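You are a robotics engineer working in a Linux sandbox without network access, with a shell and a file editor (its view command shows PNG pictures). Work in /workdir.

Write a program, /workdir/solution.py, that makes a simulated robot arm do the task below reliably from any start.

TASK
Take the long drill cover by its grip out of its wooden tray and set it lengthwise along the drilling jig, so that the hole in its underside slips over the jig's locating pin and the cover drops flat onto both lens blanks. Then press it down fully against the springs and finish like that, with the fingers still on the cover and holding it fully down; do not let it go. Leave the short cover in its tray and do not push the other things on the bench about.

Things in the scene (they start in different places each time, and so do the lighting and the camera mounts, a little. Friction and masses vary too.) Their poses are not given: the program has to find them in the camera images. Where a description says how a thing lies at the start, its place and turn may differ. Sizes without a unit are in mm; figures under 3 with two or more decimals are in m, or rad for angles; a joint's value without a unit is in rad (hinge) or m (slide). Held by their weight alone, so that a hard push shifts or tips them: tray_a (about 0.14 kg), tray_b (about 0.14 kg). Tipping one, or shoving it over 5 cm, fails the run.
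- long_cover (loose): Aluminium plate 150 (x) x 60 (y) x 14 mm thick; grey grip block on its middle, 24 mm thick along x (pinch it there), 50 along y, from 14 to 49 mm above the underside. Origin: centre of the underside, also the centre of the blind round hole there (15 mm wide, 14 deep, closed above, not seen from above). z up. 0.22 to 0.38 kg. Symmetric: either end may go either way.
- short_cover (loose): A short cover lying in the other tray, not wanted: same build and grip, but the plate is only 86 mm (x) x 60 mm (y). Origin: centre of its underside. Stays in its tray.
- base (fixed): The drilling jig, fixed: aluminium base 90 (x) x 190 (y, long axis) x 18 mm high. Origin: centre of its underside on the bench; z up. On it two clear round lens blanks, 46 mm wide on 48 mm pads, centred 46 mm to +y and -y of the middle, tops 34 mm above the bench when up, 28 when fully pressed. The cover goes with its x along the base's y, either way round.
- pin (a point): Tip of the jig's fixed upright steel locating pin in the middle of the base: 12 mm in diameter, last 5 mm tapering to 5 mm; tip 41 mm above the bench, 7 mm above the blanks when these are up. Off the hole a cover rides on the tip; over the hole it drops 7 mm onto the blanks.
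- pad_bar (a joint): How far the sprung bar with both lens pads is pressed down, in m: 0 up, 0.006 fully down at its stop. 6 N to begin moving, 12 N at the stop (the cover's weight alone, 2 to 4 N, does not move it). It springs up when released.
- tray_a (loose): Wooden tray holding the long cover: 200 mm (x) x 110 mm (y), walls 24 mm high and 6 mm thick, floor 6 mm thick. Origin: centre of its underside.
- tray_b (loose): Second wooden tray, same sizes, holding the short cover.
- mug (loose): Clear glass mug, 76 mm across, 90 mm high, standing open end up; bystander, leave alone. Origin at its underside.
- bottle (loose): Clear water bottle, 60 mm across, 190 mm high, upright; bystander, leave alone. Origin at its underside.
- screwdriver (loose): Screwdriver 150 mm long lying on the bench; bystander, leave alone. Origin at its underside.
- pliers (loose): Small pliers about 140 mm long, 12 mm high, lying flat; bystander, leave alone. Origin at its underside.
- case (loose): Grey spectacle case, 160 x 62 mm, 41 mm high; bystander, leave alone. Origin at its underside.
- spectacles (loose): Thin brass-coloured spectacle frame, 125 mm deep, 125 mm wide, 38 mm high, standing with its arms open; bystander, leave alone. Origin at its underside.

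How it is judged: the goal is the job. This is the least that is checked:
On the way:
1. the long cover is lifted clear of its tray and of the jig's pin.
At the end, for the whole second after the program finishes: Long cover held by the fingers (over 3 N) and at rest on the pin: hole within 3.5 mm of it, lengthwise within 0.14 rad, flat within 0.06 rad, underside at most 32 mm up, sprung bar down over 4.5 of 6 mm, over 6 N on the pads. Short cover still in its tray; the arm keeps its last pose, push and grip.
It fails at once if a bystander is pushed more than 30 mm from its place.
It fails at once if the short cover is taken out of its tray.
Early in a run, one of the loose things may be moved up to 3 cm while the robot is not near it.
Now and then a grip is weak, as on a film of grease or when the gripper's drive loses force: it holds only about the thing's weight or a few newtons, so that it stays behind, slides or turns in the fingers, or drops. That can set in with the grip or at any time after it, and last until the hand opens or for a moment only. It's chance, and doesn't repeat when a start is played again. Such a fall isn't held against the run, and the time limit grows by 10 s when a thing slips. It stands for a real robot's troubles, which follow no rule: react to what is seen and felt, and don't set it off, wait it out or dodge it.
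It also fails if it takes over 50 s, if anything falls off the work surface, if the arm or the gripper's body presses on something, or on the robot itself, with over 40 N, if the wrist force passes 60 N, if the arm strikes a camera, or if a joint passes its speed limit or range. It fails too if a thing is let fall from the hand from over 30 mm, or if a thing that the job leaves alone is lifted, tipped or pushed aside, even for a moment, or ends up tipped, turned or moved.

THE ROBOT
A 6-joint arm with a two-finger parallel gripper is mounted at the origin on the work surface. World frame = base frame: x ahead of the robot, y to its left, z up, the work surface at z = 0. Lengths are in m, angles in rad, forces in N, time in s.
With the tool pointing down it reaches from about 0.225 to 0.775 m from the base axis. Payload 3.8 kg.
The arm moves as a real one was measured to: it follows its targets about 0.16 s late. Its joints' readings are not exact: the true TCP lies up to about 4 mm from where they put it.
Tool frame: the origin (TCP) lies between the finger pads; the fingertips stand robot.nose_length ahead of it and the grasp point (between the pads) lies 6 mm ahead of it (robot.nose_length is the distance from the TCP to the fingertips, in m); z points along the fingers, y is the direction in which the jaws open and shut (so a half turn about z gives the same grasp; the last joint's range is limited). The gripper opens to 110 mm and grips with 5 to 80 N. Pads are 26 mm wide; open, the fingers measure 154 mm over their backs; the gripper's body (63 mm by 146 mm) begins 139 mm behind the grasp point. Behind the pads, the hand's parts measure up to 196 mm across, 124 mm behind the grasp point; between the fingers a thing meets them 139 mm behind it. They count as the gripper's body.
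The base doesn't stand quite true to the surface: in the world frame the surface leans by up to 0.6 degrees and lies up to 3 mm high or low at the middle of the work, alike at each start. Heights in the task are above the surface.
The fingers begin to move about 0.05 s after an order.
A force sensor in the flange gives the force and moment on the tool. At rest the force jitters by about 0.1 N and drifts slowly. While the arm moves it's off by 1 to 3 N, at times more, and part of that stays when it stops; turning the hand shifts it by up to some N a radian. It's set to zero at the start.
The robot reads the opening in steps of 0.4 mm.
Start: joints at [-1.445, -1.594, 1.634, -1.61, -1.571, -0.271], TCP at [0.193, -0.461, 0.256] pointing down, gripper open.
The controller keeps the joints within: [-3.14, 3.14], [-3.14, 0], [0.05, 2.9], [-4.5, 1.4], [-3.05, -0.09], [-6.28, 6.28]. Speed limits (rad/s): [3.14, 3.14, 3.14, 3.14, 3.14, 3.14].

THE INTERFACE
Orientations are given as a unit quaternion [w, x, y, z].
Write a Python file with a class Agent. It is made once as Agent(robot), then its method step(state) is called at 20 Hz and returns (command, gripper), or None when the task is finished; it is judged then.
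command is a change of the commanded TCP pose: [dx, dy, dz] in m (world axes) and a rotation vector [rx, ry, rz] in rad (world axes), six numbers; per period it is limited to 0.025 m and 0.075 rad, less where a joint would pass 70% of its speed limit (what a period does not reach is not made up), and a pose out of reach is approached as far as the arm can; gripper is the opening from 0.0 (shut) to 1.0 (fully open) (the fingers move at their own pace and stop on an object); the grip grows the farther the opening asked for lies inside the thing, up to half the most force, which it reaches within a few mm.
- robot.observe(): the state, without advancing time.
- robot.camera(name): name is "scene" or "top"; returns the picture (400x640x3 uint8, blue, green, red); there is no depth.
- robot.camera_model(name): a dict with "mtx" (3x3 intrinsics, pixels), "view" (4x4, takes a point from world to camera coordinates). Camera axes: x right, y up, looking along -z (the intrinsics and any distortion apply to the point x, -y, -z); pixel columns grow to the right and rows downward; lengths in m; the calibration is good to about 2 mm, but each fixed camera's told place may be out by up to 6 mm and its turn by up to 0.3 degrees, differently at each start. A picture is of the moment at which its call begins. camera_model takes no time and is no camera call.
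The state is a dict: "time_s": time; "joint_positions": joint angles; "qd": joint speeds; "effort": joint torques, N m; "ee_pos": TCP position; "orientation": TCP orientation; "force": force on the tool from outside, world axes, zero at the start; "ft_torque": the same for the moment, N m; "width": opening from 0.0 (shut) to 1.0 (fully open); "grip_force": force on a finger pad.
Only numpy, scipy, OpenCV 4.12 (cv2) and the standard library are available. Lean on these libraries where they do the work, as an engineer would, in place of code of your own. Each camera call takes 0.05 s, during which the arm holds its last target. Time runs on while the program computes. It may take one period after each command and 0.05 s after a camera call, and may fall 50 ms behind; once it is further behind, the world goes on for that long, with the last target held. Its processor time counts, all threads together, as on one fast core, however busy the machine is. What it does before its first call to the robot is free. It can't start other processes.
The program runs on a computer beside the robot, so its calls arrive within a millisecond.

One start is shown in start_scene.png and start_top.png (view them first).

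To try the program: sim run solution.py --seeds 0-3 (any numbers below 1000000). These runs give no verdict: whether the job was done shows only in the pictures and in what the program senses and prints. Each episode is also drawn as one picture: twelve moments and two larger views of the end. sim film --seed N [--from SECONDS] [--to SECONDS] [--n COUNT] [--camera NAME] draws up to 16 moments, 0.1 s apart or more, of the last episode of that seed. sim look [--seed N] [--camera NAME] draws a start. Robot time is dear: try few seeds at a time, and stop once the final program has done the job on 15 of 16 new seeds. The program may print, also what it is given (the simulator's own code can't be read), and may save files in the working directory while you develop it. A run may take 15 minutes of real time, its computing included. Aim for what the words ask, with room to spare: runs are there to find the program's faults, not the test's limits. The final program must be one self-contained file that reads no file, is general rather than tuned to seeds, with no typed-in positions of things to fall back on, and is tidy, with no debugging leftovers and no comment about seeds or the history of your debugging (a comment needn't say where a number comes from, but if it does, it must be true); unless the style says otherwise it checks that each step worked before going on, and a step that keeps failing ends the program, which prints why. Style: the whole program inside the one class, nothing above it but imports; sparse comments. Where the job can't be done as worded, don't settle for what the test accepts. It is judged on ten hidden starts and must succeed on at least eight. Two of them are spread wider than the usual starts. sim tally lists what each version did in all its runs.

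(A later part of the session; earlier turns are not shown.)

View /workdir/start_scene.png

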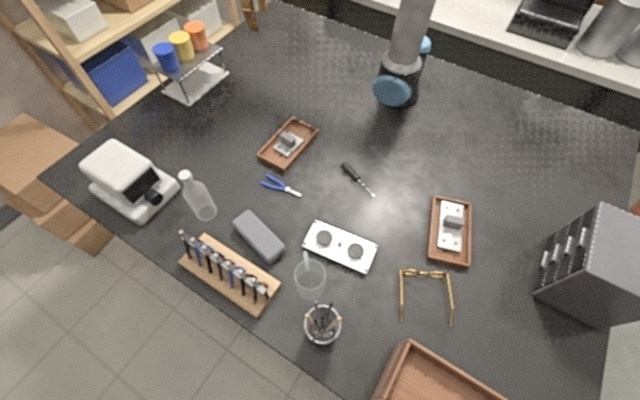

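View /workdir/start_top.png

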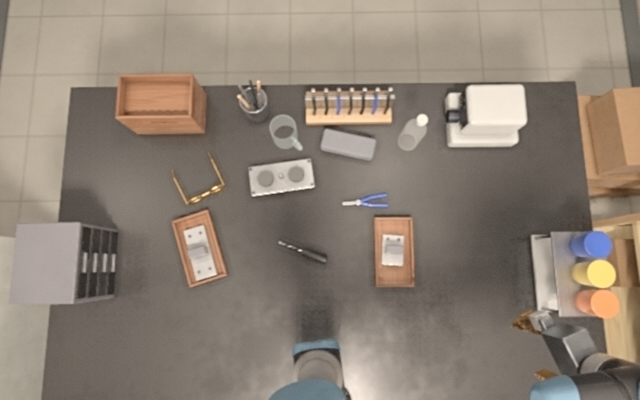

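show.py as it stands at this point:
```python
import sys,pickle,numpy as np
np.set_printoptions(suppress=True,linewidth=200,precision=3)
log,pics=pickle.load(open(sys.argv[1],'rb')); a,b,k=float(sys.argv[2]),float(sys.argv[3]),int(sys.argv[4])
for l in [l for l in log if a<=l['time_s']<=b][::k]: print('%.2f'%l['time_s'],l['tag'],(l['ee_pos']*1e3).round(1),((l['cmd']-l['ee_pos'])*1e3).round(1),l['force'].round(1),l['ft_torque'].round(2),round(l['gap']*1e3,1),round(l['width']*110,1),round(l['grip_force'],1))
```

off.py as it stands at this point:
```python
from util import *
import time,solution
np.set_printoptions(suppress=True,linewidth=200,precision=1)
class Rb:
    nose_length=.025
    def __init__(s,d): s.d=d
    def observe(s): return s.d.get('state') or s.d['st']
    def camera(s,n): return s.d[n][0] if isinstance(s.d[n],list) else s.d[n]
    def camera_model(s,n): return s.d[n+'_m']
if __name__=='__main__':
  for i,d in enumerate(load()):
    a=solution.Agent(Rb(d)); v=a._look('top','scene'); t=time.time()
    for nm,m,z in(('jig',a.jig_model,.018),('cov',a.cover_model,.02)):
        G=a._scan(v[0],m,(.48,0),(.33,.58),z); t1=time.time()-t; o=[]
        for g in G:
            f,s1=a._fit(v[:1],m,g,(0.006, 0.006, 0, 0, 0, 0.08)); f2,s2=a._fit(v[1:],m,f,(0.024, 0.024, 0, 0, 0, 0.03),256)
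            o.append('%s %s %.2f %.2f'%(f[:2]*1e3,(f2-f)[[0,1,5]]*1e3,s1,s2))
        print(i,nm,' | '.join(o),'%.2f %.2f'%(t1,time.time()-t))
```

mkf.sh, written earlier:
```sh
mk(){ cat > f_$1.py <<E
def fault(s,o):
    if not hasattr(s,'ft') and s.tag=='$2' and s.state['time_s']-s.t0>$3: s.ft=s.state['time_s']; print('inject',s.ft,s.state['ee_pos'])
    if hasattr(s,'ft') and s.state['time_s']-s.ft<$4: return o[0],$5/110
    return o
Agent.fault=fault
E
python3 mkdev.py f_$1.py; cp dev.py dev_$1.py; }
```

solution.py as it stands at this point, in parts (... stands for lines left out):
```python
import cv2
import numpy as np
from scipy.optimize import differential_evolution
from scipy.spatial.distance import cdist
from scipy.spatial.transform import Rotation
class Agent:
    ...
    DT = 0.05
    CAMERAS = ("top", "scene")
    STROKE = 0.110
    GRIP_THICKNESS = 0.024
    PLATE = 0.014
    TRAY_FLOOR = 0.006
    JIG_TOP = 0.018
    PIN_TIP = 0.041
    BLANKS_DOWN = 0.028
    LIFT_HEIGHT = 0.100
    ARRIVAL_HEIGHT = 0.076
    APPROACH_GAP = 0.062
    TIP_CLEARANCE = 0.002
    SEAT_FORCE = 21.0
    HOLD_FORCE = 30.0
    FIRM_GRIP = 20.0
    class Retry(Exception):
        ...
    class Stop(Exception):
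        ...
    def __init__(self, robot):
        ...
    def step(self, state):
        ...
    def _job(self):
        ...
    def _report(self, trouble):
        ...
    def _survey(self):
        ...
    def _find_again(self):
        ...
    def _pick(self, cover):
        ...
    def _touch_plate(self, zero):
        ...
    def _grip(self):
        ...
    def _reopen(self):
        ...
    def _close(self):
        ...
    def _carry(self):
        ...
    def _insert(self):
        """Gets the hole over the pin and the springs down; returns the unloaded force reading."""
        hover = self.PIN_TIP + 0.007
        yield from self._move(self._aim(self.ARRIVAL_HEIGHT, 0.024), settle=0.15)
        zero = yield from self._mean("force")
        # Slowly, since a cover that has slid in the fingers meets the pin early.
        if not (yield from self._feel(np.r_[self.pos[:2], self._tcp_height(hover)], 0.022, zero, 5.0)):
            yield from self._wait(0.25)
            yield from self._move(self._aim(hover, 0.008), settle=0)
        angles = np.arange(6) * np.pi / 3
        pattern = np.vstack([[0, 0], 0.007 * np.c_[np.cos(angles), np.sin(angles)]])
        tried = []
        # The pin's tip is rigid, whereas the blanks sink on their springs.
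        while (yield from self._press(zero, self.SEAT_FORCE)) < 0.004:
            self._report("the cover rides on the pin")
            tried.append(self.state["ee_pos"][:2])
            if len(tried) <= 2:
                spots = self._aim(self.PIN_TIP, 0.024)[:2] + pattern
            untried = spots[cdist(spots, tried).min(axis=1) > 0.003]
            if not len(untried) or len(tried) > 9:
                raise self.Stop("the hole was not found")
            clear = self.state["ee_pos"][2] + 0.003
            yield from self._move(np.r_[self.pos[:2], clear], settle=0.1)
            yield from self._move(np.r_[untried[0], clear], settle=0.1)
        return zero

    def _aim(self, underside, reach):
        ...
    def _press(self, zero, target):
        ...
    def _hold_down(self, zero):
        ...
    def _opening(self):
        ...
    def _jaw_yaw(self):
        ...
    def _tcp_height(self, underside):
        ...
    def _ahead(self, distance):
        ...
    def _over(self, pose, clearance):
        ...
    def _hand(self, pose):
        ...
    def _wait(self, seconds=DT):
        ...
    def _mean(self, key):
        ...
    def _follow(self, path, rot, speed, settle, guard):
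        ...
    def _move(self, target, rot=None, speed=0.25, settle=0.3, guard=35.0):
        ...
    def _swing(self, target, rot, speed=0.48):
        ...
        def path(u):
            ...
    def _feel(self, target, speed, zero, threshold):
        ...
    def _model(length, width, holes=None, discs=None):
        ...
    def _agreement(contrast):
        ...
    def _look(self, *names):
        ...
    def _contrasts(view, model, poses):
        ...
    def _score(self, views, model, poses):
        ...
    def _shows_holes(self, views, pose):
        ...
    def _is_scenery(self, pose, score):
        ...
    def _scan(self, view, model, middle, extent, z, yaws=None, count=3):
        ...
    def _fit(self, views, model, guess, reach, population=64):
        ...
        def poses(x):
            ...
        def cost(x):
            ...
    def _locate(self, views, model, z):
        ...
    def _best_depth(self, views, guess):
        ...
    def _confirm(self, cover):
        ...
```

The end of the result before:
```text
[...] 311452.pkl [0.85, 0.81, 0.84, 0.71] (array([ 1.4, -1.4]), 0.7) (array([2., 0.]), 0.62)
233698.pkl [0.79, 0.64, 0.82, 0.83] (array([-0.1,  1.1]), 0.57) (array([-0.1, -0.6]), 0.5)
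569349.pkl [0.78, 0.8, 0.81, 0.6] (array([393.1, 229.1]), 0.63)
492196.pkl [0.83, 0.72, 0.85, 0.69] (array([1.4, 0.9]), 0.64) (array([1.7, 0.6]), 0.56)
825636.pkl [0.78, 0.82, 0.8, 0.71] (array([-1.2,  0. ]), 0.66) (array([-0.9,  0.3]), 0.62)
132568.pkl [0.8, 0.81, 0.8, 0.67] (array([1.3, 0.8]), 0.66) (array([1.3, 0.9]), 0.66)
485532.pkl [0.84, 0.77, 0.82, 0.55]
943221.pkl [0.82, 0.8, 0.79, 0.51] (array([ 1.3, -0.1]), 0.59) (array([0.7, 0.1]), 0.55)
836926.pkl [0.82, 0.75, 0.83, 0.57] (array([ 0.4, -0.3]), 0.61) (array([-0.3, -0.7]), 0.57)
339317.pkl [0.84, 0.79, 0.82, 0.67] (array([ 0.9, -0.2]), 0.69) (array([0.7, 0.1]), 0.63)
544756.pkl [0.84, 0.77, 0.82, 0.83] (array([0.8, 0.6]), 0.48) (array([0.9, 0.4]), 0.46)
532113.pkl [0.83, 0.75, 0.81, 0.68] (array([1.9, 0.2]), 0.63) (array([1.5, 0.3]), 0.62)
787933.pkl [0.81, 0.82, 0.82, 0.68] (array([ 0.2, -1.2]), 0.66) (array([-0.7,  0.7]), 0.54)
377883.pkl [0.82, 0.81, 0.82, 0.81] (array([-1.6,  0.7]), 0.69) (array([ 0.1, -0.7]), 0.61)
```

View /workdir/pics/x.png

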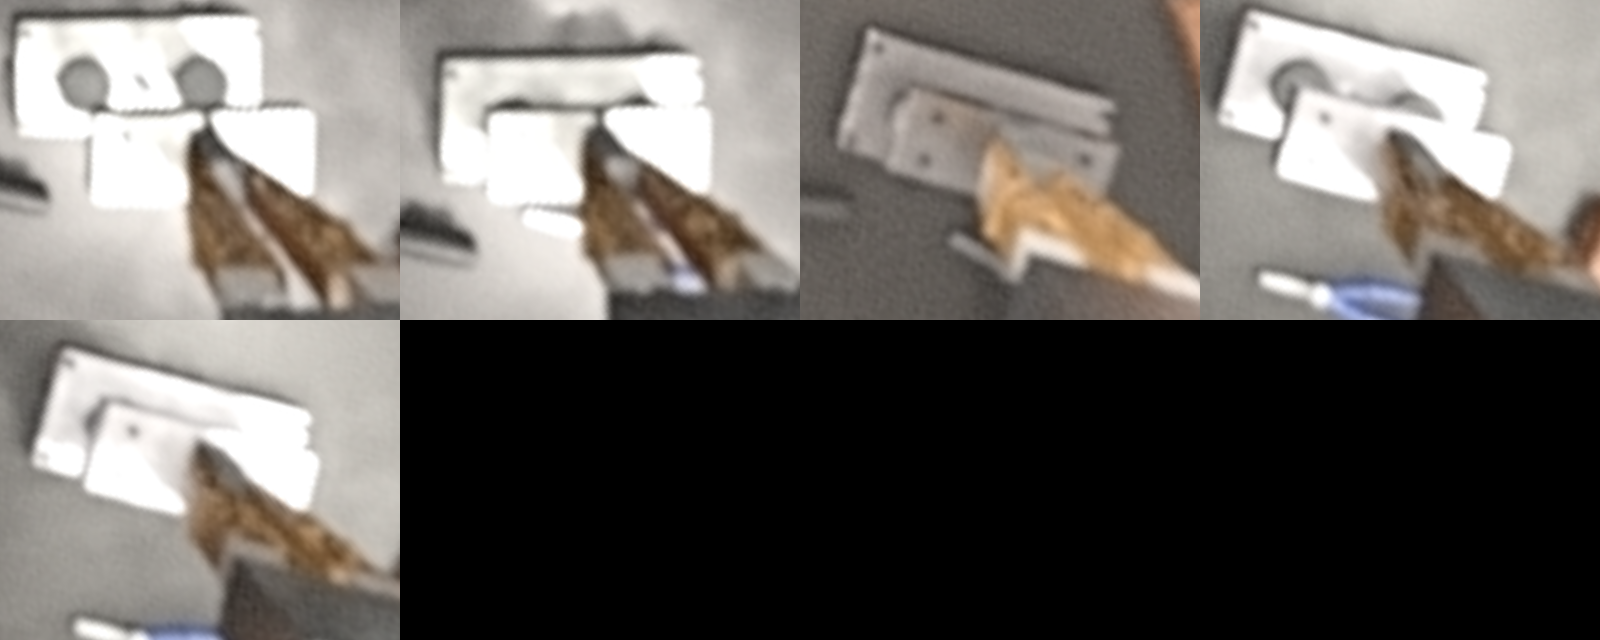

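```bash
cd /workdir; python3 - <<'E'
s=open('solution.py').read()
def rep(a,b,n=1):
    global s
    assert s.count(a)==n,a
    s=s.replace(a,b)
rep('''        angles = np.arange(6) * np.pi / 3
        pattern = np.vstack([[0, 0], 0.007 * np.c_[np.cos(angles), np.sin(angles)]])
''','''        angles = np.arange(12) * np.pi / 6
        circle = np.c_[np.cos(angles), np.sin(angles)]
        pattern = np.vstack([[0, 0], 0.007 * circle[0::2], 0.012 * circle[1::2]])
''')
rep("if not len(untried) or len(tried) > 9:","if not len(untried):")
open('solution.py','w').write(s)
E
python3 show.py data/r_1799215406523377883.pkl 21.5 22.6 2; cat solution.py; OMP_NUM_THREADS=1 python3 - <<'E'
from off import *
for d in load():
    a=solution.Agent(Rb(d))
    try: next(a._survey())
    except StopIteration as e: print(e.value[[0,1,5]]*1e3,a.jig[[0,1,5]]*1e3)
E
```

```text
21.50 _hold_down [593.3 -40.6  64.3] [-1.3  0.3 -2.1] [-7.  -0.1 23.7] [ 0.57  1.67 -0.03] 23.7 23.7 11.7
21.60 _hold_down [593.2 -40.6  64.3] [-1.4  0.3 -2.1] [-6.6  0.4 24.2] [ 0.52  1.46 -0.02] 23.7 23.7 11.9
21.70 _hold_down [593.2 -40.5  64.3] [-1.4  0.3 -2.1] [-5.9 -0.2 24.1] [ 0.46  1.17 -0.02] 0.0 23.7 12.0
21.80 _hold_down [593.2 -40.5  64.2] [-1.3  0.3 -2.1] [-5.1 -0.5 23.9] [ 0.46  0.88 -0.02] 0.0 22.2 45.1
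21.90 _hold_down [593.2 -40.5  64.2] [-1.4  0.3 -2.1] [-4.8 -0.  23.8] [ 0.45  0.84 -0.02] 0.0 22.2 45.1
22.00 _hold_down [592.8 -40.5  63.5] [-0.9  0.2 -1.8] [-2.3 -1.5 13.4] [ 0.01 -0.11 -0.02] 0.0 23.7 13.2
22.10 _hold_down [592.8 -40.5  63.3] [-1.   0.2 -2. ] [-2.7 -1.5 14.1] [ 0.06  0.01 -0.03] 0.0 23.7 11.9
22.20 _hold_down [592.8 -40.5  63.1] [-1.   0.2 -2.1] [-2.9 -1.6 15.9] [ 0.11  0.13 -0.03] 0.0 23.7 11.8
22.30 _hold_down [592.9 -40.5  62.8] [-1.1  0.3 -2.2] [-3.2 -1.4 17.4] [ 0.17  0.21 -0.04] 0.0 23.7 11.9
22.40 _hold_down [593.  -40.5  62.6] [-1.2  0.3 -2.2] [-2.8 -1.2 19. ] [ 0.22  0.26 -0.04] 0.0 23.7 11.9
22.50 _hold_down [593.1 -40.5  62.4] [-1.2  0.3 -2.2] [-3.2 -1.1 20. ] [ 0.27  0.27 -0.04] 0.0 23.7 12.0
22.60 _hold_down [593.2 -40.5  62.3] [-1.3  0.3 -2.3] [-3.3 -0.6 21.5] [ 0.31  0.28 -0.03] 0.0 23.7 12.0
import cv2
import numpy as np
from scipy.optimize import differential_evolution
from scipy.spatial.distance import cdist
from scipy.spatial.transform import Rotation


class Agent:
    """Sets the long cover on the jig's pin and holds it down.

    A pose is (x, y, z, roll, pitch, yaw) of the middle of a part's top face, x along its length.
    """

    DT = 0.05
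    CAMERAS = ("top", "scene")
    STROKE = 0.110
    GRIP_THICKNESS = 0.024
    PLATE = 0.014
    TRAY_FLOOR = 0.006
    JIG_TOP = 0.018
    PIN_TIP = 0.041
    BLANKS_DOWN = 0.028
    LIFT_HEIGHT = 0.100
    ARRIVAL_HEIGHT = 0.076
    APPROACH_GAP = 0.062
    TIP_CLEARANCE = 0.002
    SEAT_FORCE = 21.0
    HOLD_FORCE = 30.0
    FIRM_GRIP = 20.0

    class Retry(Exception):
        """A step failed; the job can start again from finding the cover."""

    class Stop(Exception):
        """The job cannot go on."""

    def __init__(self, robot):
        self.robot = robot
        self.cover_model = self._model(0.150, 0.060, holes=(0.054, 0.016))
        self.jig_model = self._model(0.190, 0.090, discs=(0.046, 0.024, 0.0095))
        self.state = robot.observe()
        self.pos = np.array(self.state["ee_pos"])
        self.rot = Rotation.from_quat(self.state["orientation"], scalar_first=True)
        self.home = self.pos.copy()
        self.gap = self.STROKE
        self.holding = False
        self.camera_shift = {name: np.zeros(3) for name in self.CAMERAS}
        self.jig = None
        self.first_look = None
        self.bench_z = None
        self.job = self._job()

    def step(self, state):
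        self.state = state
        pos, rot = self.pos.copy(), self.rot
        try:
            next(self.job)
        except StopIteration:
            return None
        except self.Stop as reason:
            print(f"Stopped: {reason}")
            return None
        return np.r_[self.pos - pos, (self.rot * rot.inv()).as_rotvec()], self.gap / self.STROKE

    # The job

    def _job(self):
        cover = yield from self._survey()
        for attempt in range(4):
            try:
                if attempt:
                    cover = yield from self._find_again()
                yield from self._pick(cover)
                yield from self._carry()
                zero = yield from self._insert()
                yield from self._hold_down(zero)
                print("Done: the cover is on the pin and held fully down.")
                return
            except self.Retry as reason:
                self._report(reason)
        raise self.Stop("the cover could not be seated in four attempts")

    def _report(self, trouble):
        print(f"{self.state['time_s']:.1f} s: {trouble}")

    def _survey(self):
        """Finds the jig and the cover, and shifts the cameras so that they agree about the jig."""
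        for _ in range(3):
            views = self._look(*self.CAMERAS)
            jigs = self._locate(views, self.jig_model, self.JIG_TOP)
            covers = self._locate(views, self.cover_model, self.TRAY_FLOOR + self.PLATE)
            if jigs is not None and covers is not None:
                self.jig = jigs.mean(axis=0)
                for name, seen in zip(self.CAMERAS, jigs):
                    self.camera_shift[name] = seen[:3] - self.jig[:3]
                self.first_look = self._look(*self.CAMERAS), covers.mean(axis=0)
                return self.first_look[1]
            yield from self._wait(0.5)
        raise self.Stop(f"the {'jig' if jigs is None else 'long cover'} is not to be seen")

    def _find_again(self):
        """Lets go, takes the arm out of view and finds the cover wherever it has come to lie."""
        near = self.state["ee_pos"][:2].copy()
        if self.holding:
            yield from self._feel(np.r_[self.pos[:2], self._tcp_height(0)], 0.022, self.state["force"], 6.0)
        self.holding, self.gap = False, self.APPROACH_GAP
        yield from self._wait(0.3)
        yield from self._move(np.r_[self.pos[:2], max(self.pos[2], 0.14)], settle=0, guard=np.inf)
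        bearing = max(np.arctan2(near[1], near[0]) - 0.75, np.arctan2(self.home[1], self.home[0]))
        aside = np.array([0.4 * np.cos(bearing), 0.4 * np.sin(bearing), 0.2])
        yield from self._swing(aside, self._hand(np.r_[0, 0, 0, 0, 0, self._jaw_yaw()]))
        for extent in (0.15, 0.3):
            views = self._look(*self.CAMERAS)
            guesses = self._scan(views[0], self.cover_model, near, (extent, extent), 0.03, count=6)
            fits = [self._fit(views, self.cover_model, self._best_depth(views, guess),
                              (0.006, 0.006, 0.012, 0.45, 0.35, 0.08)) for guess in guesses]
            for cover, score in sorted(fits, key=lambda fit: -fit[1]):
                if score > 0.38 and self._shows_holes(views, cover) and not self._is_scenery(cover, score):
                    return cover
            yield from self._wait(0.2)
        raise self.Stop("the cover is not to be seen lying with its grip up")

    def _pick(self, cover):
        self.gap = self.APPROACH_GAP
        yield from self._swing(self._over(cover, 0.11), self._hand(cover))
        cover = self._confirm(cover)
        yield from self._move(self._over(cover, 0.045), self._hand(cover), settle=0.15)
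        zero = yield from self._mean("force")
        if not (yield from self._feel(self._over(cover, 0.009), 0.022, zero, 5.0)):
            yield from self._touch_plate(zero)
        if np.linalg.norm(self.pos - self._over(cover, 0)) > 0.022:
            raise self.Retry("the fingers met something above the plate")
        if self.bench_z is None:
            self.bench_z = self.pos[2] - self.robot.nose_length - self.PLATE - self.TRAY_FLOOR
        yield from self._grip()

    def _touch_plate(self, zero):
        if not (yield from self._feel(self._ahead(0.024), 0.008, zero, 3.0)):
            raise self.Retry("the fingers did not meet the plate")

    def _grip(self):
        """Takes the grip, starting with the open fingers touching the plate."""
        for attempt in range(3):
            if attempt:
                yield from self._reopen()
            yield from self._move(self._ahead(-self.TIP_CLEARANCE), settle=0.1)
            yield from self._close()
            if abs(self._opening() - self.GRIP_THICKNESS) > 0.005:
                raise self.Retry("the fingers did not close on the grip")
            if self.state["grip_force"] > self.FIRM_GRIP:
                self.holding = True
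                return
            self._report("the grip is weak")
        raise self.Retry("gripping again did not help")

    def _reopen(self):
        """Takes the fingers right off the cover, then puts them back on its plate, open."""
        self.holding, self.gap = False, self.APPROACH_GAP + 0.02
        yield from self._wait(0.2)
        yield from self._move(self._ahead(-0.004), settle=0.2)
        self.gap = self.APPROACH_GAP
        zero = yield from self._mean("force")
        yield from self._touch_plate(zero)

    def _close(self):
        """Closes slowly and gives way to the finger that touches first, so the cover is not dragged."""
        jaw = self.rot.apply([0, 1, 0])
        moment_axis = np.cross(self.rot.apply([0, 0, 1]), jaw)
        zero, shifts = (yield from self._mean("ft_torque")), 0
        while self.gap > self.GRIP_THICKNESS - 0.003:
            moment = (self.state["ft_torque"] - zero) @ moment_axis
            offset = min((self._opening() - self.GRIP_THICKNESS) / 2, 0.008)
            if abs(moment) > 0.2 and offset > 0.001 and shifts < 4:
                self.gap, shifts = self._opening(), shifts + 1
                yield from self._move(self.pos + np.sign(moment) * offset * jaw, settle=0.15)
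                zero = yield from self._mean("ft_torque")
            self.gap -= 0.002
            yield from self._wait()
        self.gap = 0.0
        yield from self._wait(0.4)

    def _carry(self):
        yield from self._move(np.r_[self.pos[:2], self._tcp_height(self.LIFT_HEIGHT)], speed=0.15, settle=0.1)
        above_pin = np.r_[self.jig[:2], self._tcp_height(self.ARRIVAL_HEIGHT)]
        yield from self._swing(above_pin, self._hand(self.jig), speed=0.4)

    def _insert(self):
        """Gets the hole over the pin and the springs down; returns the unloaded force reading."""
        hover = self.PIN_TIP + 0.007
        yield from self._move(self._aim(self.ARRIVAL_HEIGHT, 0.024), settle=0.15)
        zero = yield from self._mean("force")
        # Slowly, since a cover that has slid in the fingers meets the pin early.
        if not (yield from self._feel(np.r_[self.pos[:2], self._tcp_height(hover)], 0.022, zero, 5.0)):
            yield from self._wait(0.25)
            yield from self._move(self._aim(hover, 0.008), settle=0)
        angles = np.arange(12) * np.pi / 6
        circle = np.c_[np.cos(angles), np.sin(angles)]
        pattern = np.vstack([[0, 0], 0.007 * circle[0::2], 0.012 * circle[1::2]])
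        tried = []
        # The pin's tip is rigid, whereas the blanks sink on their springs.
        while (yield from self._press(zero, self.SEAT_FORCE)) < 0.004:
            self._report("the cover rides on the pin")
            tried.append(self.state["ee_pos"][:2])
            if len(tried) <= 2:
                spots = self._aim(self.PIN_TIP, 0.024)[:2] + pattern
            untried = spots[cdist(spots, tried).min(axis=1) > 0.003]
            if not len(untried):
                raise self.Stop("the hole was not found")
            clear = self.state["ee_pos"][2] + 0.003
            yield from self._move(np.r_[self.pos[:2], clear], settle=0.1)
            yield from self._move(np.r_[untried[0], clear], settle=0.1)
        return zero

    def _aim(self, underside, reach):
        """The hand position that puts the held cover over the pin, as the scene camera sees both."""
        hand = self.state["ee_pos"][:2]
        expected = np.r_[self.jig[:2], underside + self.PLATE, 0, 0, self._jaw_yaw()]
        seen, score = self._fit(self._look("scene"), self.cover_model, expected, (reach, reach, 0, 0, 0, 0), 512)
        if score < 0.3:
            return self.pos.copy()
        return np.r_[hand + self.jig[:2] - seen[:2], self.pos[2]]

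    def _press(self, zero, target):
        """Pushes down to the target force, yielding sideways; returns how far the hand sank under load."""
        loaded_at, steady = None, 0
        for _ in range(round(12 / self.DT)):
            force, z = self.state["force"] - zero, self.state["ee_pos"][2]
            if force[2] < 4 or loaded_at is None:
                loaded_at = z
            shortfall = target - force[2]
            steady = steady + 1 if abs(shortfall) < 3 else 0
            if steady >= 4:
                return loaded_at - z
            if z < self._tcp_height(self.BLANKS_DOWN - 0.011):
                raise self.Retry("the cover missed the lens blanks")
            sideways = force[:2] - np.clip(force[:2], -0.8, 0.8)
            self.pos = self.pos + np.r_[3e-5 * sideways, -1.6e-5 * shortfall]
            yield from self._wait()
        raise self.Retry("the pressing force did not settle")

    def _hold_down(self, zero):
        for _ in range(3):
            # A light grip lets the cover bed flat and the fingertips bear on the plate,
            # so that the push does not depend on friction.
            for gap in (self.GRIP_THICKNESS - 0.0003, 0.0):
                self.gap = gap
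                yield from self._wait(0.3)
                yield from self._press(zero, self.HOLD_FORCE)
            yield from self._wait(0.3)
            if self.state["ee_pos"][2] > self._tcp_height(self.BLANKS_DOWN + 0.005):
                raise self.Retry("the cover is not at the height of the pressed blanks")
            if self.state["grip_force"] > self.FIRM_GRIP:
                return
            self._report("the grip on the seated cover is weak")
            yield from self._move(self.state["ee_pos"] + [0, 0, 0.009], settle=0)
            yield from self._reopen()
            yield from self._grip()
            yield from self._press(zero, self.SEAT_FORCE)
        raise self.Stop("the grip on the seated cover stays weak")

    # Motion and touch

    def _opening(self):
        return self.state["width"] * self.STROKE

    def _jaw_yaw(self):
        jaw = self.rot.apply([0, 1, 0])
        return np.arctan2(jaw[1], jaw[0])

    def _tcp_height(self, underside):
        return self.bench_z + underside + self.PLATE + self.TIP_CLEARANCE + self.robot.nose_length

    def _ahead(self, distance):
        return self.pos + self.rot.apply([0, 0, distance])

    def _over(self, pose, clearance):
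        """The TCP position with the fingertips this far off a part's top face."""
        return pose[:3] + Rotation.from_euler("xyz", pose[3:]).apply([0, 0, clearance + self.robot.nose_length])

    def _hand(self, pose):
        """The nearer of the two hand orientations with the jaws along a part's length."""
        part = Rotation.from_euler("xyz", pose[3:])
        options = [part * Rotation.from_matrix([[0, s, 0], [s, 0, 0], [0, 0, -1]]) for s in (1, -1)]
        return min(options, key=lambda rot: (rot * self.rot.inv()).magnitude())

    def _wait(self, seconds=DT):
        for _ in range(round(seconds / self.DT)):
            yield
            if self.holding and self._opening() < self.GRIP_THICKNESS - 0.008:
                self.holding = False
                raise self.Retry("the cover slipped out of the fingers")

    def _mean(self, key):
        readings = []
        for _ in range(4):
            yield from self._wait()
            readings.append(self.state[key])
        return np.mean(readings, axis=0)

    def _follow(self, path, rot, speed, settle, guard):
        """Runs smoothly along path(0..1) while turning to rot; backs off if it bumps into something."""
        start_rot, zero = self.rot, self.state["force"]
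        turn = (rot * start_rot.inv()).as_rotvec()
        length = np.linalg.norm(np.diff([path(u) for u in np.linspace(0, 1, 20)], axis=0), axis=1).sum()
        seconds = max(1.5 * length / speed, 1.5 * np.linalg.norm(turn) / 1.3, np.sqrt(6 * length / 1.5), self.DT)
        for t in np.linspace(0, 1, int(np.ceil(seconds / self.DT)) + 1)[1:]:
            u = t * t * (3 - 2 * t)
            self.pos, self.rot = path(u), Rotation.from_rotvec(u * turn) * start_rot
            yield from self._wait()
            if np.linalg.norm(self.state["force"] - zero) > guard:
                self.pos = self.pos + np.clip(self.state["ee_pos"] - self.pos, -0.014, 0.014)
                raise self.Retry("the hand bumped into something")
        yield from self._wait(settle)

    def _move(self, target, rot=None, speed=0.25, settle=0.3, guard=35.0):
        start = self.pos.copy()
        rot = self.rot if rot is None else rot
        yield from self._follow(lambda u: start + u * (target - start), rot, speed, settle, guard)

    def _swing(self, target, rot, speed=0.48):
        """Moves round the base, drawing in on the way to keep clear of the tall things further out."""
        a, b = (np.array([np.hypot(*p[:2]), np.arctan2(p[1], p[0]), p[2]]) for p in (self.pos, target))
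        draw_in = np.clip((a[0] + b[0]) / 2 - 0.48, 0, 0.3 * abs(b[1] - a[1]))

        def path(u):
            radius, bearing, z = a + u * (b - a)
            radius -= draw_in * 4 * u * (1 - u)
            return np.array([radius * np.cos(bearing), radius * np.sin(bearing), z])

        yield from self._follow(path, rot, speed, 0.35, 25.0)

    def _feel(self, target, speed, zero, threshold):
        """Creeps to target; on meeting resistance stops at the point of contact and returns True."""
        way = target - self.pos
        length = np.linalg.norm(way)
        for point in np.linspace(self.pos, target, int(length / speed / self.DT) + 2)[1:]:
            self.pos = point
            yield from self._wait()
            if (zero - self.state["force"]) @ way > threshold * length:
                self.pos = np.array(self.state["ee_pos"])
                yield from self._wait()
                return True
        return False

    # Vision

    @staticmethod
    def _model(length, width, holes=None, discs=None):
        """(bright, dark) probe pairs: 24 across the outline, then four triples on the holes or discs."""
        step = 0.003
        pairs = []
        for s in (1, -1):
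            for x in length * np.array([-0.45, -0.35, -0.25, 0.25, 0.35, 0.45]):
                pairs.append([(x, s * (width / 2 - step), 0), (x, s * (width / 2 + step), 0)])
            for y in width * np.linspace(-0.36, 0.36, 6):
                pairs.append([(s * (length / 2 - step), y, 0), (s * (length / 2 + step), y, 0)])
        for s in (1, -1):
            if holes:
                for y in (holes[1], -holes[1]):
                    centre = np.array([s * holes[0], y, 0])
                    for a in np.arange(3) * 2 * np.pi / 3:
                        pairs.append([centre + 0.008 * s * np.array([np.cos(a), np.sin(a), 0]), centre])
            else:
                centre = np.array([s * discs[0], 0, discs[2]])
                for a in (np.arange(6) + 0.5) * np.pi / 3:
                    out = np.array([np.cos(a), np.sin(a), 0])
                    pairs.append([centre + (discs[1] + step) * out, centre + (discs[1] - step) * out])
        return np.array(pairs)

    @staticmethod
    def _agreement(contrast):
        """How well the 36 probe contrasts (first axis) fit the model, 0 to 1."""
        contrast = np.maximum(contrast, 0)
        marks = contrast[24:].reshape(4, 3, *contrast.shape[1:]).min(axis=1)
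        return ((contrast[:24] / (contrast[:24] + 20)).sum(axis=0) + 3 * (marks / (marks + 8)).sum(axis=0)) / 36

    def _look(self, *names):
        """Per camera, the enlarged blue channel (aluminium stands out from wood there) and its projection."""
        views = []
        for name in names:
            blue = self.robot.camera(name)[..., 0].astype(np.float32)
            # Glare makes a surface bloom past its edges and over its holes, so shrink it back.
            glare = cv2.dilate(cv2.erode(blue, np.ones((3, 3))), np.ones((7, 7))) > 250
            blue = np.where(glare, cv2.erode(blue, np.ones((3, 3))), blue)
            blue = cv2.resize(cv2.GaussianBlur(blue, (0, 0), 0.6), None, fx=2, fy=2, interpolation=cv2.INTER_CUBIC)
            model = self.robot.camera_model(name)
            enlarge = np.array([[2, 0, 0.5], [0, 2, 0.5], [0, 0, 1]])
            projection = enlarge @ model["mtx"] @ np.diag([1, -1, -1]) @ np.asarray(model["view"])[:3]
            projection[:, 3] += projection[:, :3] @ self.camera_shift[name]
            views.append((blue, projection))
        return views

    @staticmethod
    def _contrasts(view, model, poses):
        image, projection = view
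        turns = Rotation.from_euler("xyz", poses[:, 3:]).as_matrix()
        points = turns @ model.reshape(-1, 3).T + poses[:, :3, None]
        p = (projection[:, :3] @ points + projection[:, 3:]).astype(np.float32)
        values = cv2.remap(image, p[:, 0] / p[:, 2], p[:, 1] / p[:, 2], cv2.INTER_LINEAR).T
        return values[0::2] - values[1::2]

    def _score(self, views, model, poses):
        return np.mean([self._agreement(self._contrasts(view, model, poses)) for view in views], axis=0)

    def _shows_holes(self, views, pose):
        """Drill holes at both ends tell the long cover from the short one and from the case."""
        depth = [self._contrasts(view, self.cover_model, pose[None])[24:].reshape(4, 3).min(axis=1) for view in views]
        return np.max(depth, axis=0).min() > 10

    def _is_scenery(self, pose, score):
        """Whether a match away from the cover's first place was there before the cover was touched."""
        views, first_pose = self.first_look
        return (np.linalg.norm(pose[:2] - first_pose[:2]) > 0.08
                and self._score(views, self.cover_model, pose[None])[0] > 0.8 * score)

    def _scan(self, view, model, middle, extent, z, yaws=None, count=3):
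        """The best level poses at height z, by exhaustive search of the rectified picture."""
        cell, margin = 0.003, 40
        rows, cols = (int(2 * e / cell) for e in extent)
        corner = np.subtract(middle, extent)
        origin = corner - margin * cell
        plane = np.array([[0, cell, origin[0]], [cell, 0, origin[1]], [0, 0, z], [0, 0, 1]])
        flat = cv2.warpPerspective(view[0], view[1] @ plane, (cols + 2 * margin, rows + 2 * margin),
                                   flags=cv2.INTER_LINEAR | cv2.WARP_INVERSE_MAP)
        yaws = np.radians(np.arange(0, 180, 4)) if yaws is None else yaws
        scores = []
        for yaw in yaws:
            cells = np.rint(Rotation.from_euler("z", yaw).apply(model.reshape(-1, 3))[:, :2] / cell).astype(int)
            values = [flat[r:r + rows, c:c + cols] for r, c in cells + margin]
            scores.append(self._agreement(np.array([a - b for a, b in zip(values[0::2], values[1::2])])))
        scores = np.array(scores)
        best, poses = scores.max(axis=0), []
        for _ in range(count):
            _, _, _, (c, r) = cv2.minMaxLoc(best)
            poses.append(np.r_[corner + cell * np.array([r, c]), z, 0, 0, yaws[scores[:, r, c].argmax()]])
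            cv2.circle(best, (c, r), 6, 0, -1)
        return poses

    def _fit(self, views, model, guess, reach, population=64):
        """The best pose within reach of guess and its score, with a slight preference for lying level."""
        free = np.flatnonzero(reach)

        def poses(x):
            result = np.tile(guess, (x.shape[1], 1))
            result[:, free] += x.T * np.array(reach)[free]
            return result

        def cost(x):
            trial = poses(x)
            return 0.2 * (trial[:, 3:5] ** 2).sum(axis=1) - self._score(views, model, trial)

        best = differential_evolution(cost, [(-1, 1)] * len(free), popsize=population // len(free),
                                      maxiter=10 * len(free), tol=0.002, polish=False, vectorized=True,
                                      updating="deferred", rng=0)
        return poses(best.x[:, None])[0], -best.fun

    def _locate(self, views, model, z):
        """Searches the arm's working area for a level part; its pose in each camera, or None."""
        best, best_score = None, 0.5
        for lead, other in ((0, 1), (1, 0)):
            for guess in self._scan(views[lead], model, (0.48, 0.0), (0.33, 0.58), z):
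                poses = np.zeros((2, 6))
                poses[lead], a = self._fit([views[lead]], model, guess, (0.006, 0.006, 0, 0, 0, 0.08))
                poses[other], b = self._fit([views[other]], model, poses[lead], (0.024, 0.024, 0, 0, 0, 0.03), 256)
                if (a + b) / 2 > best_score:
                    best, best_score = poses, (a + b) / 2
            if best_score > 0.66:
                break
        return best

    def _best_depth(self, views, guess):
        """Slides a guess along the first camera's ray to where all the cameras agree best."""
        projection = views[0][1]
        ray = guess[:3] + np.linalg.solve(projection[:, :3], projection[:, 3])
        poses = np.tile(guess, (40, 1))
        poses[:, :3] += np.outer(np.linspace(0.005, 0.085, 40) - guess[2], ray / ray[2])
        return poses[self._score(views, self.cover_model, poses).argmax()]

    def _confirm(self, cover):
        """Looks again from close above, in case the cover has been moved; the arm may block one camera."""
        yaws = cover[5] + np.radians(np.arange(-28, 29, 4))
        fits = []
        for view in self._look(*self.CAMERAS):
            found = self._scan(view, self.cover_model, cover[:2], (0.045, 0.045), cover[2], yaws, count=1)[0]
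            found[3:5] = cover[3:5]
            fits += [self._fit([view], self.cover_model, guess, (0.005, 0.005, 0, 0, 0, 0.06))
                     for guess in (cover, found)]
        best, best_score = max(fits, key=lambda fit: fit[1])
        if best_score < 0.35:
            raise self.Retry("the cover is not where it was seen")
        return np.mean([pose for pose, score in fits
                        if score > 0.85 * best_score and np.linalg.norm(pose[:2] - best[:2]) < 0.008], axis=0)
[ 509.5 -256.6 2935.5] [ 527.7   -8.  1885.9]
[ 534.1 -395.9 3035.2] [ 525.4 -134.1 1235.2]
[ 373.  -329.3 2621.1] [ 475.3 -128.4 1286.2]
[ 387.5 -274.4 2808.9] [ 516.1   -5.3 1634.8]
[346.8 388.  -17.5] [ 620.4  -26.  1419.3]
[ 533.3 -402.6  234.7] [ 624.2   78.3 1278.8]
[540.4 362.7 176.8] [ 547.8   68.2 1485.1]
[393.7 404.6 408. ] [ 514.2 -139.2 1765.3]
[ 489.7 -411.1  -18.3] [ 544.7  -35.  1376.6]
[457.4 305.6 -19.1] [ 467.3   84.1 1765.9]
[ 391.7 -206.1  462.4] [ 612.2   24.2 1323.8]
[ 414.4  366.5 2787.4] [ 426.5   81.8 1245.2]
[ 445.5 -328.6 2897.8] [ 650.6  -37.1 1405.4]
[ 537.3 -294.8 3055.8] [ 613.4  -44.4 1346.2]
[ 548.7  290.9 2694.9] [ 543.7 -111.8 1833.5]
[401.6 311.  358.8] [ 527.7   43.2 1252.9]
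```

```bash
cd /workdir; python3 - <<'E'
s=open('solution.py').read()
def rep(a,b,n=1):
    global s
    assert s.count(a)==n,a
    s=s.replace(a,b)
rep('''        if self.holding:
            yield from self._feel(np.r_[self.pos[:2], self._tcp_height(0)], 0.022, self.state["force"], 6.0)
        self.holding, self.gap = False, self.APPROACH_GAP
''','''        if self.holding:
            yield from self._move(self.state["ee_pos"] + [0, 0, 0.012], guard=np.inf)
            zero = yield from self._mean("force")
            yield from self._feel(np.r_[self.pos[:2], self._tcp_height(-0.005)], 0.022, zero, 5.0)
        self.holding, self.gap = False, self.APPROACH_GAP
''')
rep('"""Lets go, takes the arm out of view and finds the cover wherever it has come to lie."""','"""Sets the cover down if still held, takes the arm out of view and finds where the cover lies."""')
rep('''        yield from self._follow(path, rot, speed, 0.35, 25.0)
''','''        yield from self._follow(path, rot, speed, 0.35, 25.0)
        # The controller drops whatever exceeds its speed limits, so make up any shortfall.
        reached = Rotation.from_quat(self.state["orientation"], scalar_first=True)
        if np.linalg.norm(self.state["ee_pos"] - target) > 0.003 or (reached * rot.inv()).magnitude() > 0.015:
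            yield from self._wait(0.2)
            self.pos = np.array(self.state["ee_pos"])
            self.rot = Rotation.from_quat(self.state["orientation"], scalar_first=True)
            yield from self._move(target, rot)
''')
open('solution.py','w').write(s)
E
sim run solution.py --seeds 200-207
```

```text
seed 200: ran (24.97 s, 1.72 s of it while the program computed)
  peaks (forces smoothed over 0.04 s; joint_speed as a share of its limit): {'wrist_N': 25.9, 'joint_speed': 0.46}
  printed:
    Done: the cover is on the pin and held fully down.
seed 201: ran (23.77 s, 1.82 s of it while the program computed)
  peaks (forces smoothed over 0.04 s; joint_speed as a share of its limit): {'wrist_N': 25.0, 'joint_speed': 0.42}
  printed:
    Done: the cover is on the pin and held fully down.
seed 202: ran (22.76 s, 1.41 s of it while the program computed)
  peaks (forces smoothed over 0.04 s; joint_speed as a share of its limit): {'wrist_N': 26.6, 'joint_speed': 0.51}
  printed:
    Done: the cover is on the pin and held fully down.
seed 203: ran (24.59 s, 1.59 s of it while the program computed)
  peaks (forces smoothed over 0.04 s; joint_speed as a share of its limit): {'wrist_N': 24.62, 'joint_speed': 0.48}
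  printed:
    Done: the cover is on the pin and held fully down.
seed 204: ran (23.29 s, 0.99 s of it while the program computed)
  peaks (forces smoothed over 0.04 s; joint_speed as a share of its limit): {'wrist_N': 25.62, 'joint_speed': 0.46}
  printed:
    Done: the cover is on the pin and held fully down.
seed 205: ran (24.86 s, 1.26 s of it while the program computed)
  peaks (forces smoothed over 0.04 s; joint_speed as a share of its limit): {'wrist_N': 25.89, 'joint_speed': 0.51}
  printed:
    Done: the cover is on the pin and held fully down.
seed 206: ran (22.25 s, 1.45 s of it while the program computed)
  peaks (forces smoothed over 0.04 s; joint_speed as a share of its limit): {'wrist_N': 24.81, 'joint_speed': 0.39}
  printed:
    Done: the cover is on the pin and held fully down.
seed 207: ran (21.72 s, 1.22 s of it while the program computed)
  peaks (forces smoothed over 0.04 s; joint_speed as a share of its limit): {'wrist_N': 25.99, 'joint_speed': 0.54}
  printed:
    Done: the cover is on the pin and held fully down.
seed 200 drawn, picture: /workdir/pics/film_53_200.png
seed 201 drawn, picture: /workdir/pics/film_53_201.png
seed 202 drawn, picture: /workdir/pics/film_53_202.png
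seed 203 drawn, picture: /workdir/pics/film_53_203.png
seed 204 drawn, picture: /workdir/pics/film_53_204.png
seed 205 drawn, picture: /workdir/pics/film_53_205.png
seed 206 drawn, picture: /workdir/pics/film_53_206.png
seed 207 drawn, picture: /workdir/pics/film_53_207.png
8 run
```

```bash
cd /workdir; sim run solution.py --seeds 208-215 | grep -v -e drawn -e printed; sim tally | tail -3; python3 -c "
import cv2,glob,numpy as np
t=[cv2.resize(cv2.imread(glob.glob(f'pics/film_*_{s}.png')[0])[720:1020,720:1140],None,fx=1.15,fy=1.15,interpolation=cv2.INTER_CUBIC) for s in range(200,216)]
cv2.imwrite('pics/ends.png',np.vstack([np.hstack(t[i:i+4]) for i in range(0,16,4)]))"
```

View /workdir/pics/ends.png

```text
seed 208: ran (32.12 s, 1.43 s of it while the program computed)
  peaks (forces smoothed over 0.04 s; joint_speed as a share of its limit): {'wrist_N': 25.79, 'joint_speed': 0.55}
    22.4 s: the grip on the seated cover is weak
    Done: the cover is on the pin and held fully down.
seed 209: ran (22.55 s, 1.6 s of it while the program computed)
  peaks (forces smoothed over 0.04 s; joint_speed as a share of its limit): {'wrist_N': 26.34, 'joint_speed': 0.29}
    Done: the cover is on the pin and held fully down.
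seed 210: ran (38.01 s, 1.71 s of it while the program computed)
  peaks (forces smoothed over 0.04 s; joint_speed as a share of its limit): {'wrist_N': 25.82, 'joint_speed': 0.31}
    9.4 s: the grip is weak
    13.6 s: the cover slipped out of the fingers
    Done: the cover is on the pin and held fully down.
seed 211: ran (37.15 s, 1.6 s of it while the program computed)
  peaks (forces smoothed over 0.04 s; joint_speed as a share of its limit): {'wrist_N': 26.04, 'joint_speed': 0.61}
    11.8 s: the cover slipped out of the fingers
    Done: the cover is on the pin and held fully down.
seed 212: ran (22.11 s, 1.21 s of it while the program computed)
  peaks (forces smoothed over 0.04 s; joint_speed as a share of its limit): {'wrist_N': 25.3, 'joint_speed': 0.29}
    Done: the cover is on the pin and held fully down.
seed 213: ran (23.68 s, 1.28 s of it while the program computed)
  peaks (forces smoothed over 0.04 s; joint_speed as a share of its limit): {'wrist_N': 25.84, 'joint_speed': 0.5}
    Done: the cover is on the pin and held fully down.
seed 214: ran (21.96 s, 1.46 s of it while the program computed)
  peaks (forces smoothed over 0.04 s; joint_speed as a share of its limit): {'wrist_N': 25.97, 'joint_speed': 0.57}
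    Done: the cover is on the pin and held fully down.
seed 215: ran (24.21 s, 1.21 s of it while the program computed)
  peaks (forces smoothed over 0.04 s; joint_speed as a share of its limit): {'wrist_N': 25.45, 'joint_speed': 0.43}
    Done: the cover is on the pin and held fully down.
8 run
version 14, dev_miss.py: 1 runs, on seeds 27; peak wrist force 26 N, highest fall 0 mm, largest shift of a thing to be left alone 0 mm
version 15, dev.py: 8 runs, on seeds 100-107; peak wrist force 26 N, highest fall 0 mm, largest shift of a thing to be left alone 0 mm
version 16, solution.py as it stands: 16 runs, on seeds 200-215; peak wrist force 27 N, highest fall 0 mm, largest shift of a thing to be left alone 0 mm
```

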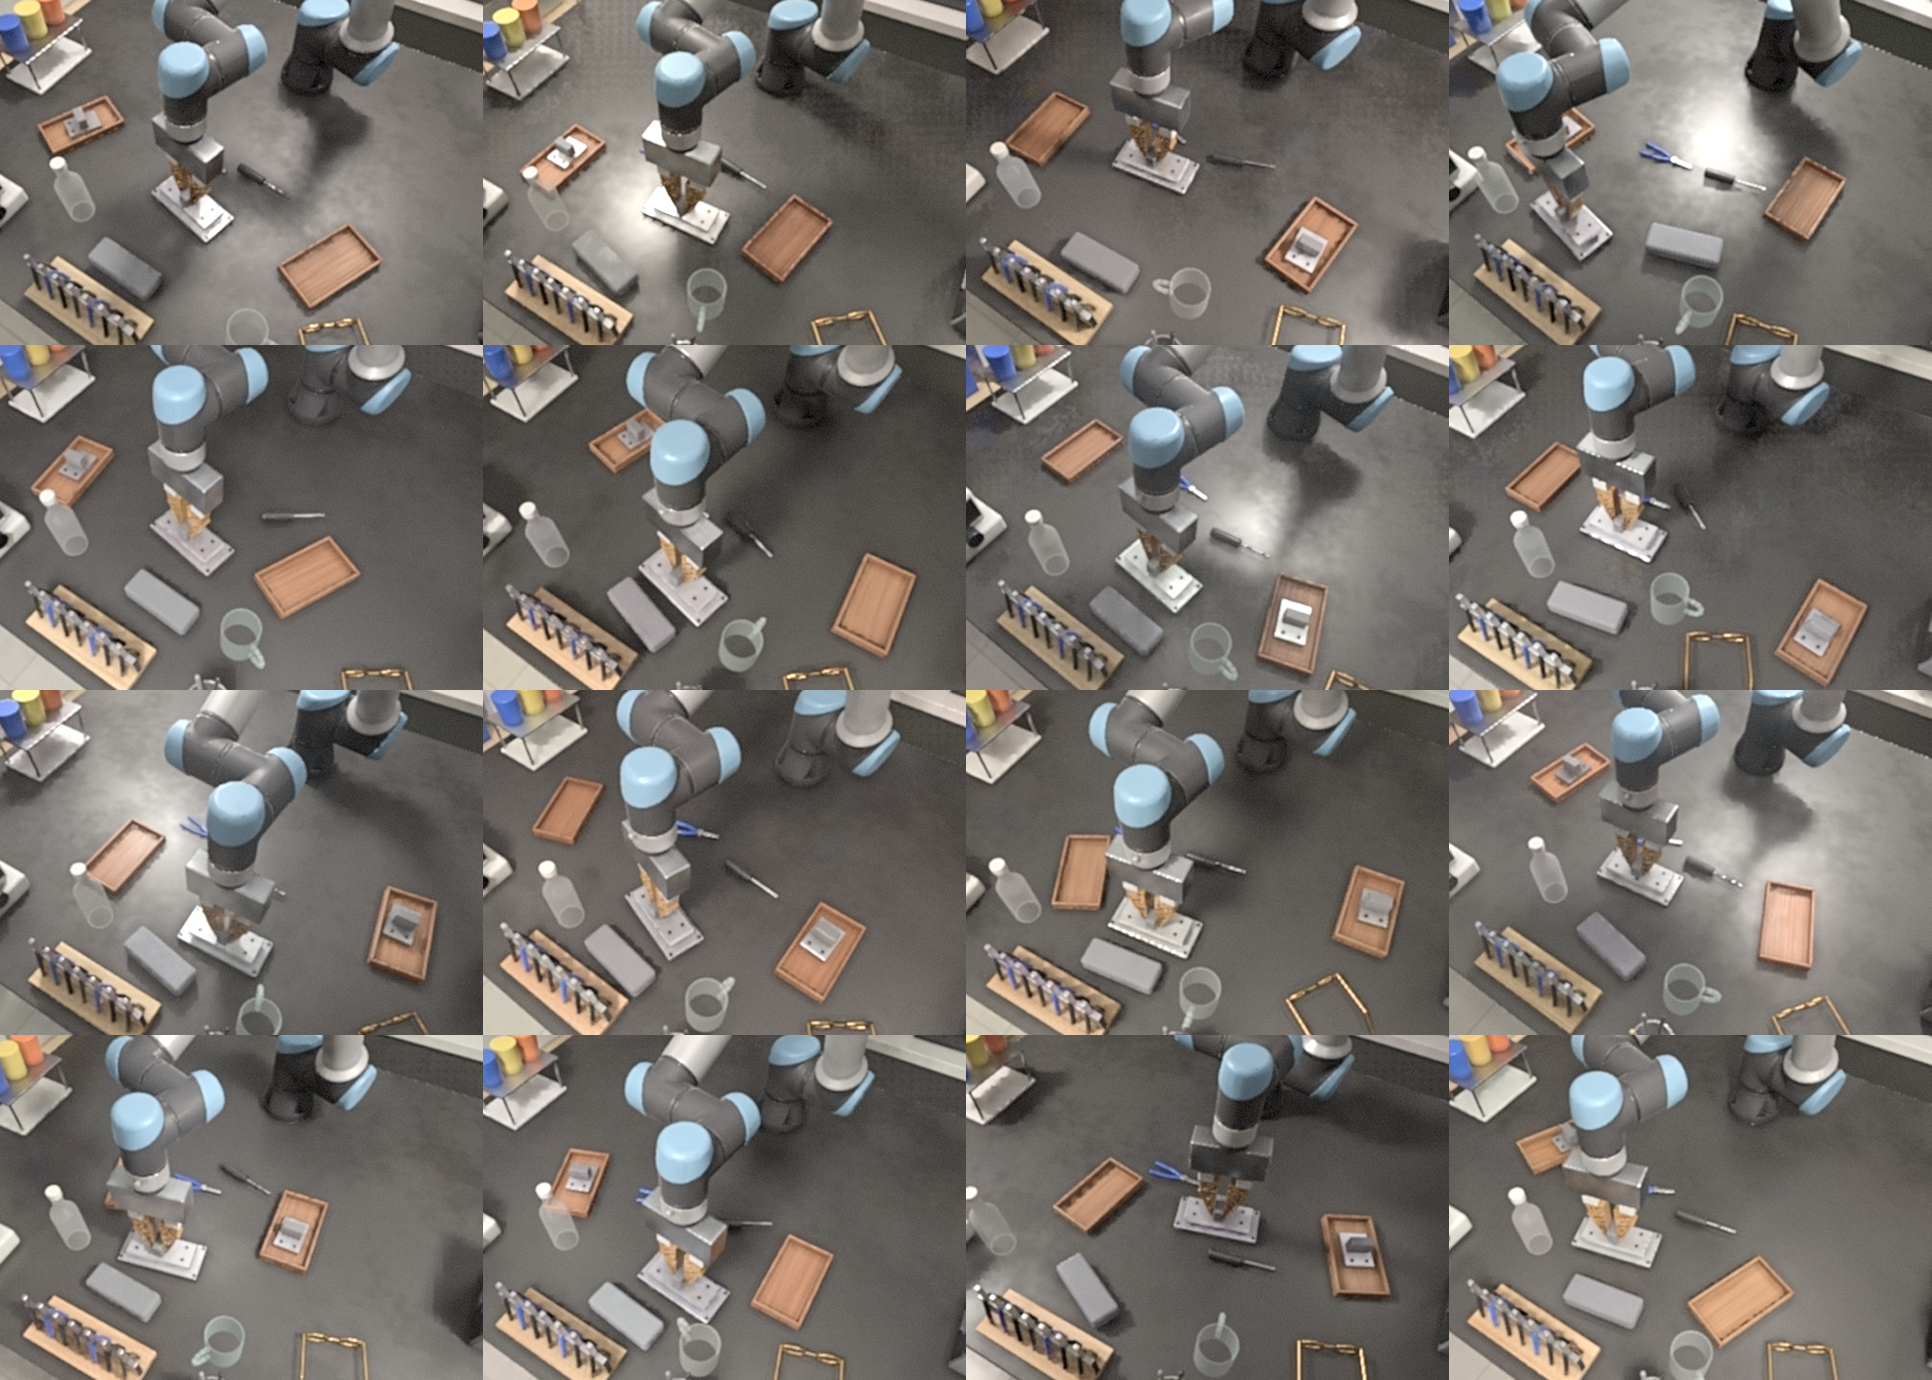

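```bash
cd /workdir; sim film --seed 211 --from 10.6 --to 12.6 --n 8 --camera scene; sim film --seed 210 --from 12.4 --to 14.4 --n 8 --camera scene; python3 -c "
import cv2,glob,numpy as np
a=[cv2.imread(sorted(glob.glob(f'pics/part_*_{s}.png'))[-1]) for s in (211,210)]
cv2.imwrite('pics/slips.png',np.vstack(a))"; mkdir -p devtools; mv dev*.py f_*.py off*.py grab.py exp.py proto.py mont.py conf.py show.py mkdev.py mkf.sh util.py t.log devtools/; rm -rf __pycache__; ls; sim tally | tail -1
```

View /workdir/pics/slips.png

```text
picture: /workdir/pics/part_2_211.png
picture: /workdir/pics/part_3_210.png
data
devtools
pics
solution.py
start_scene.png
start_top.png
version 16, solution.py as it stands: 16 runs, on seeds 200-215; peak wrist force 27 N, highest fall 0 mm, largest shift of a thing to be left alone 0 mm
```

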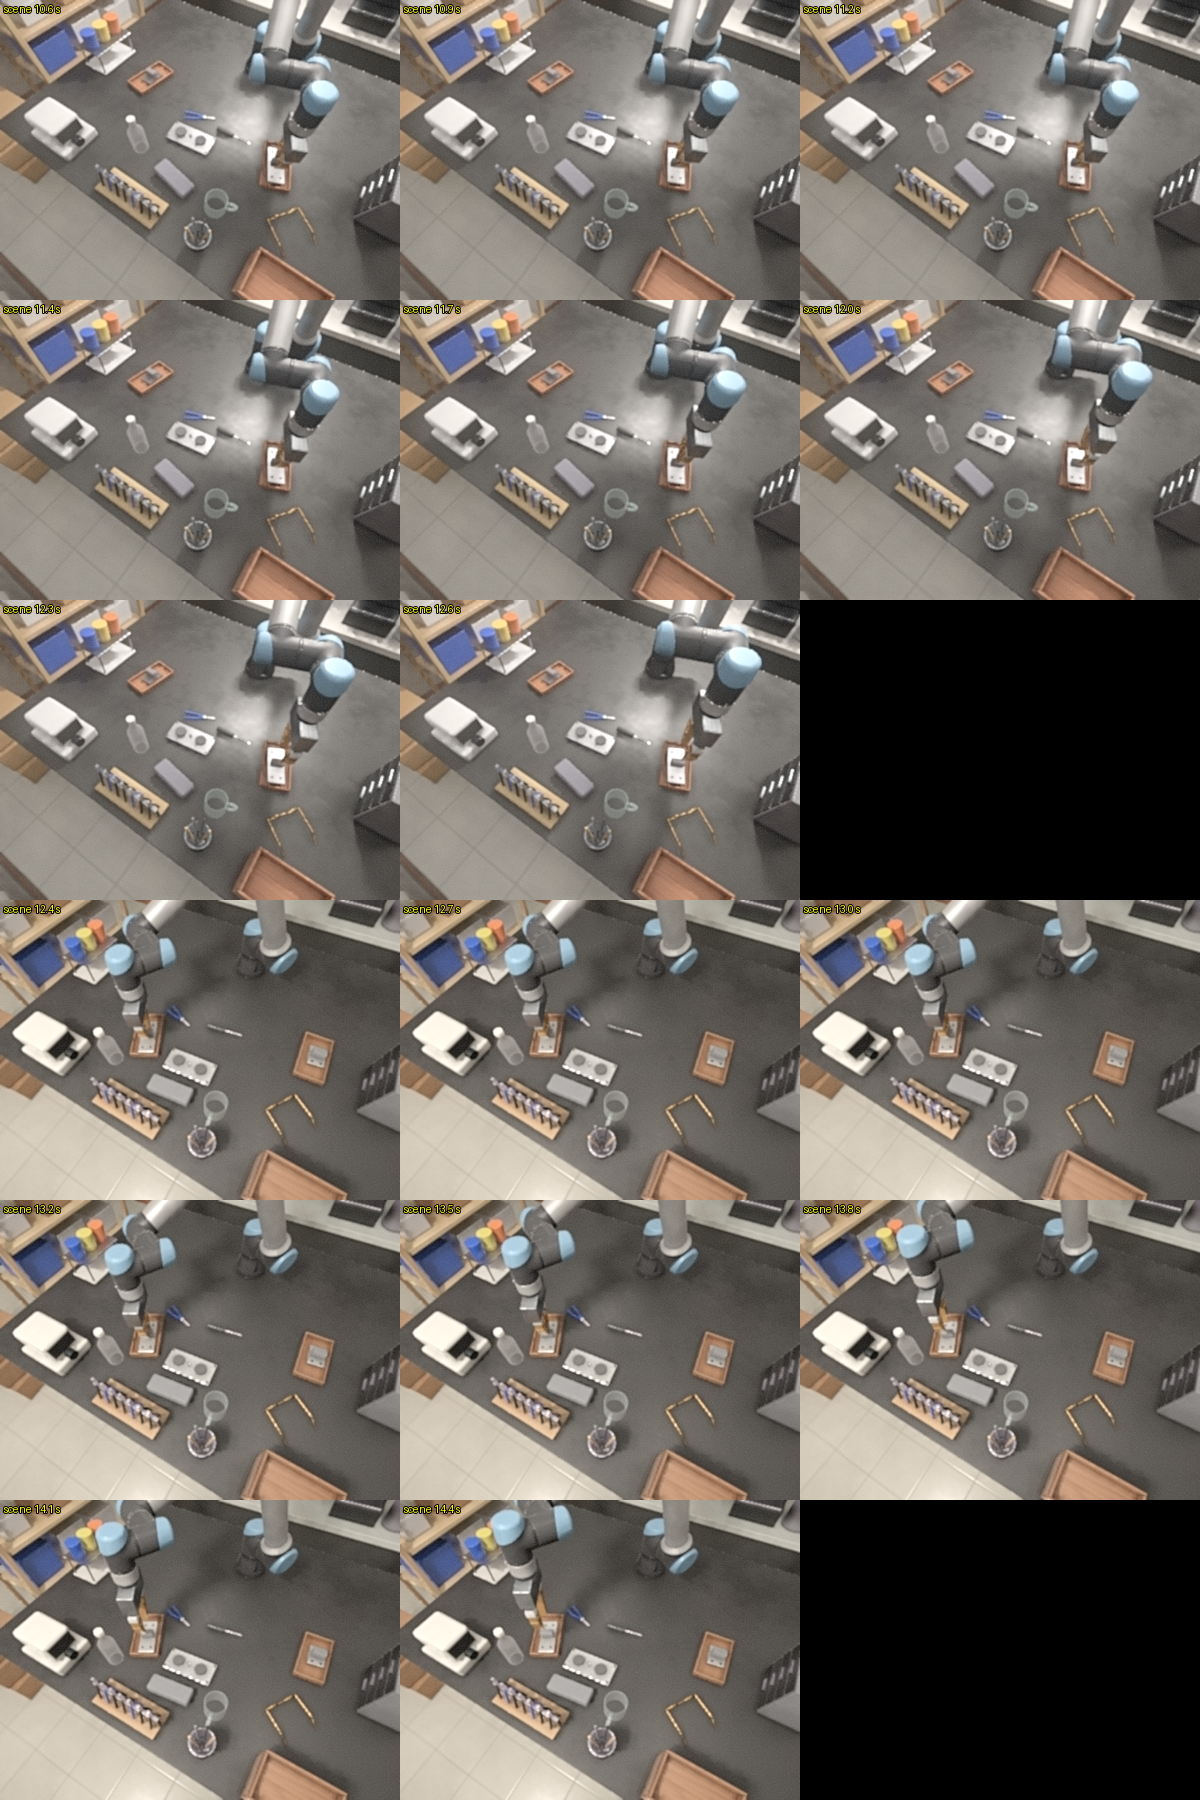

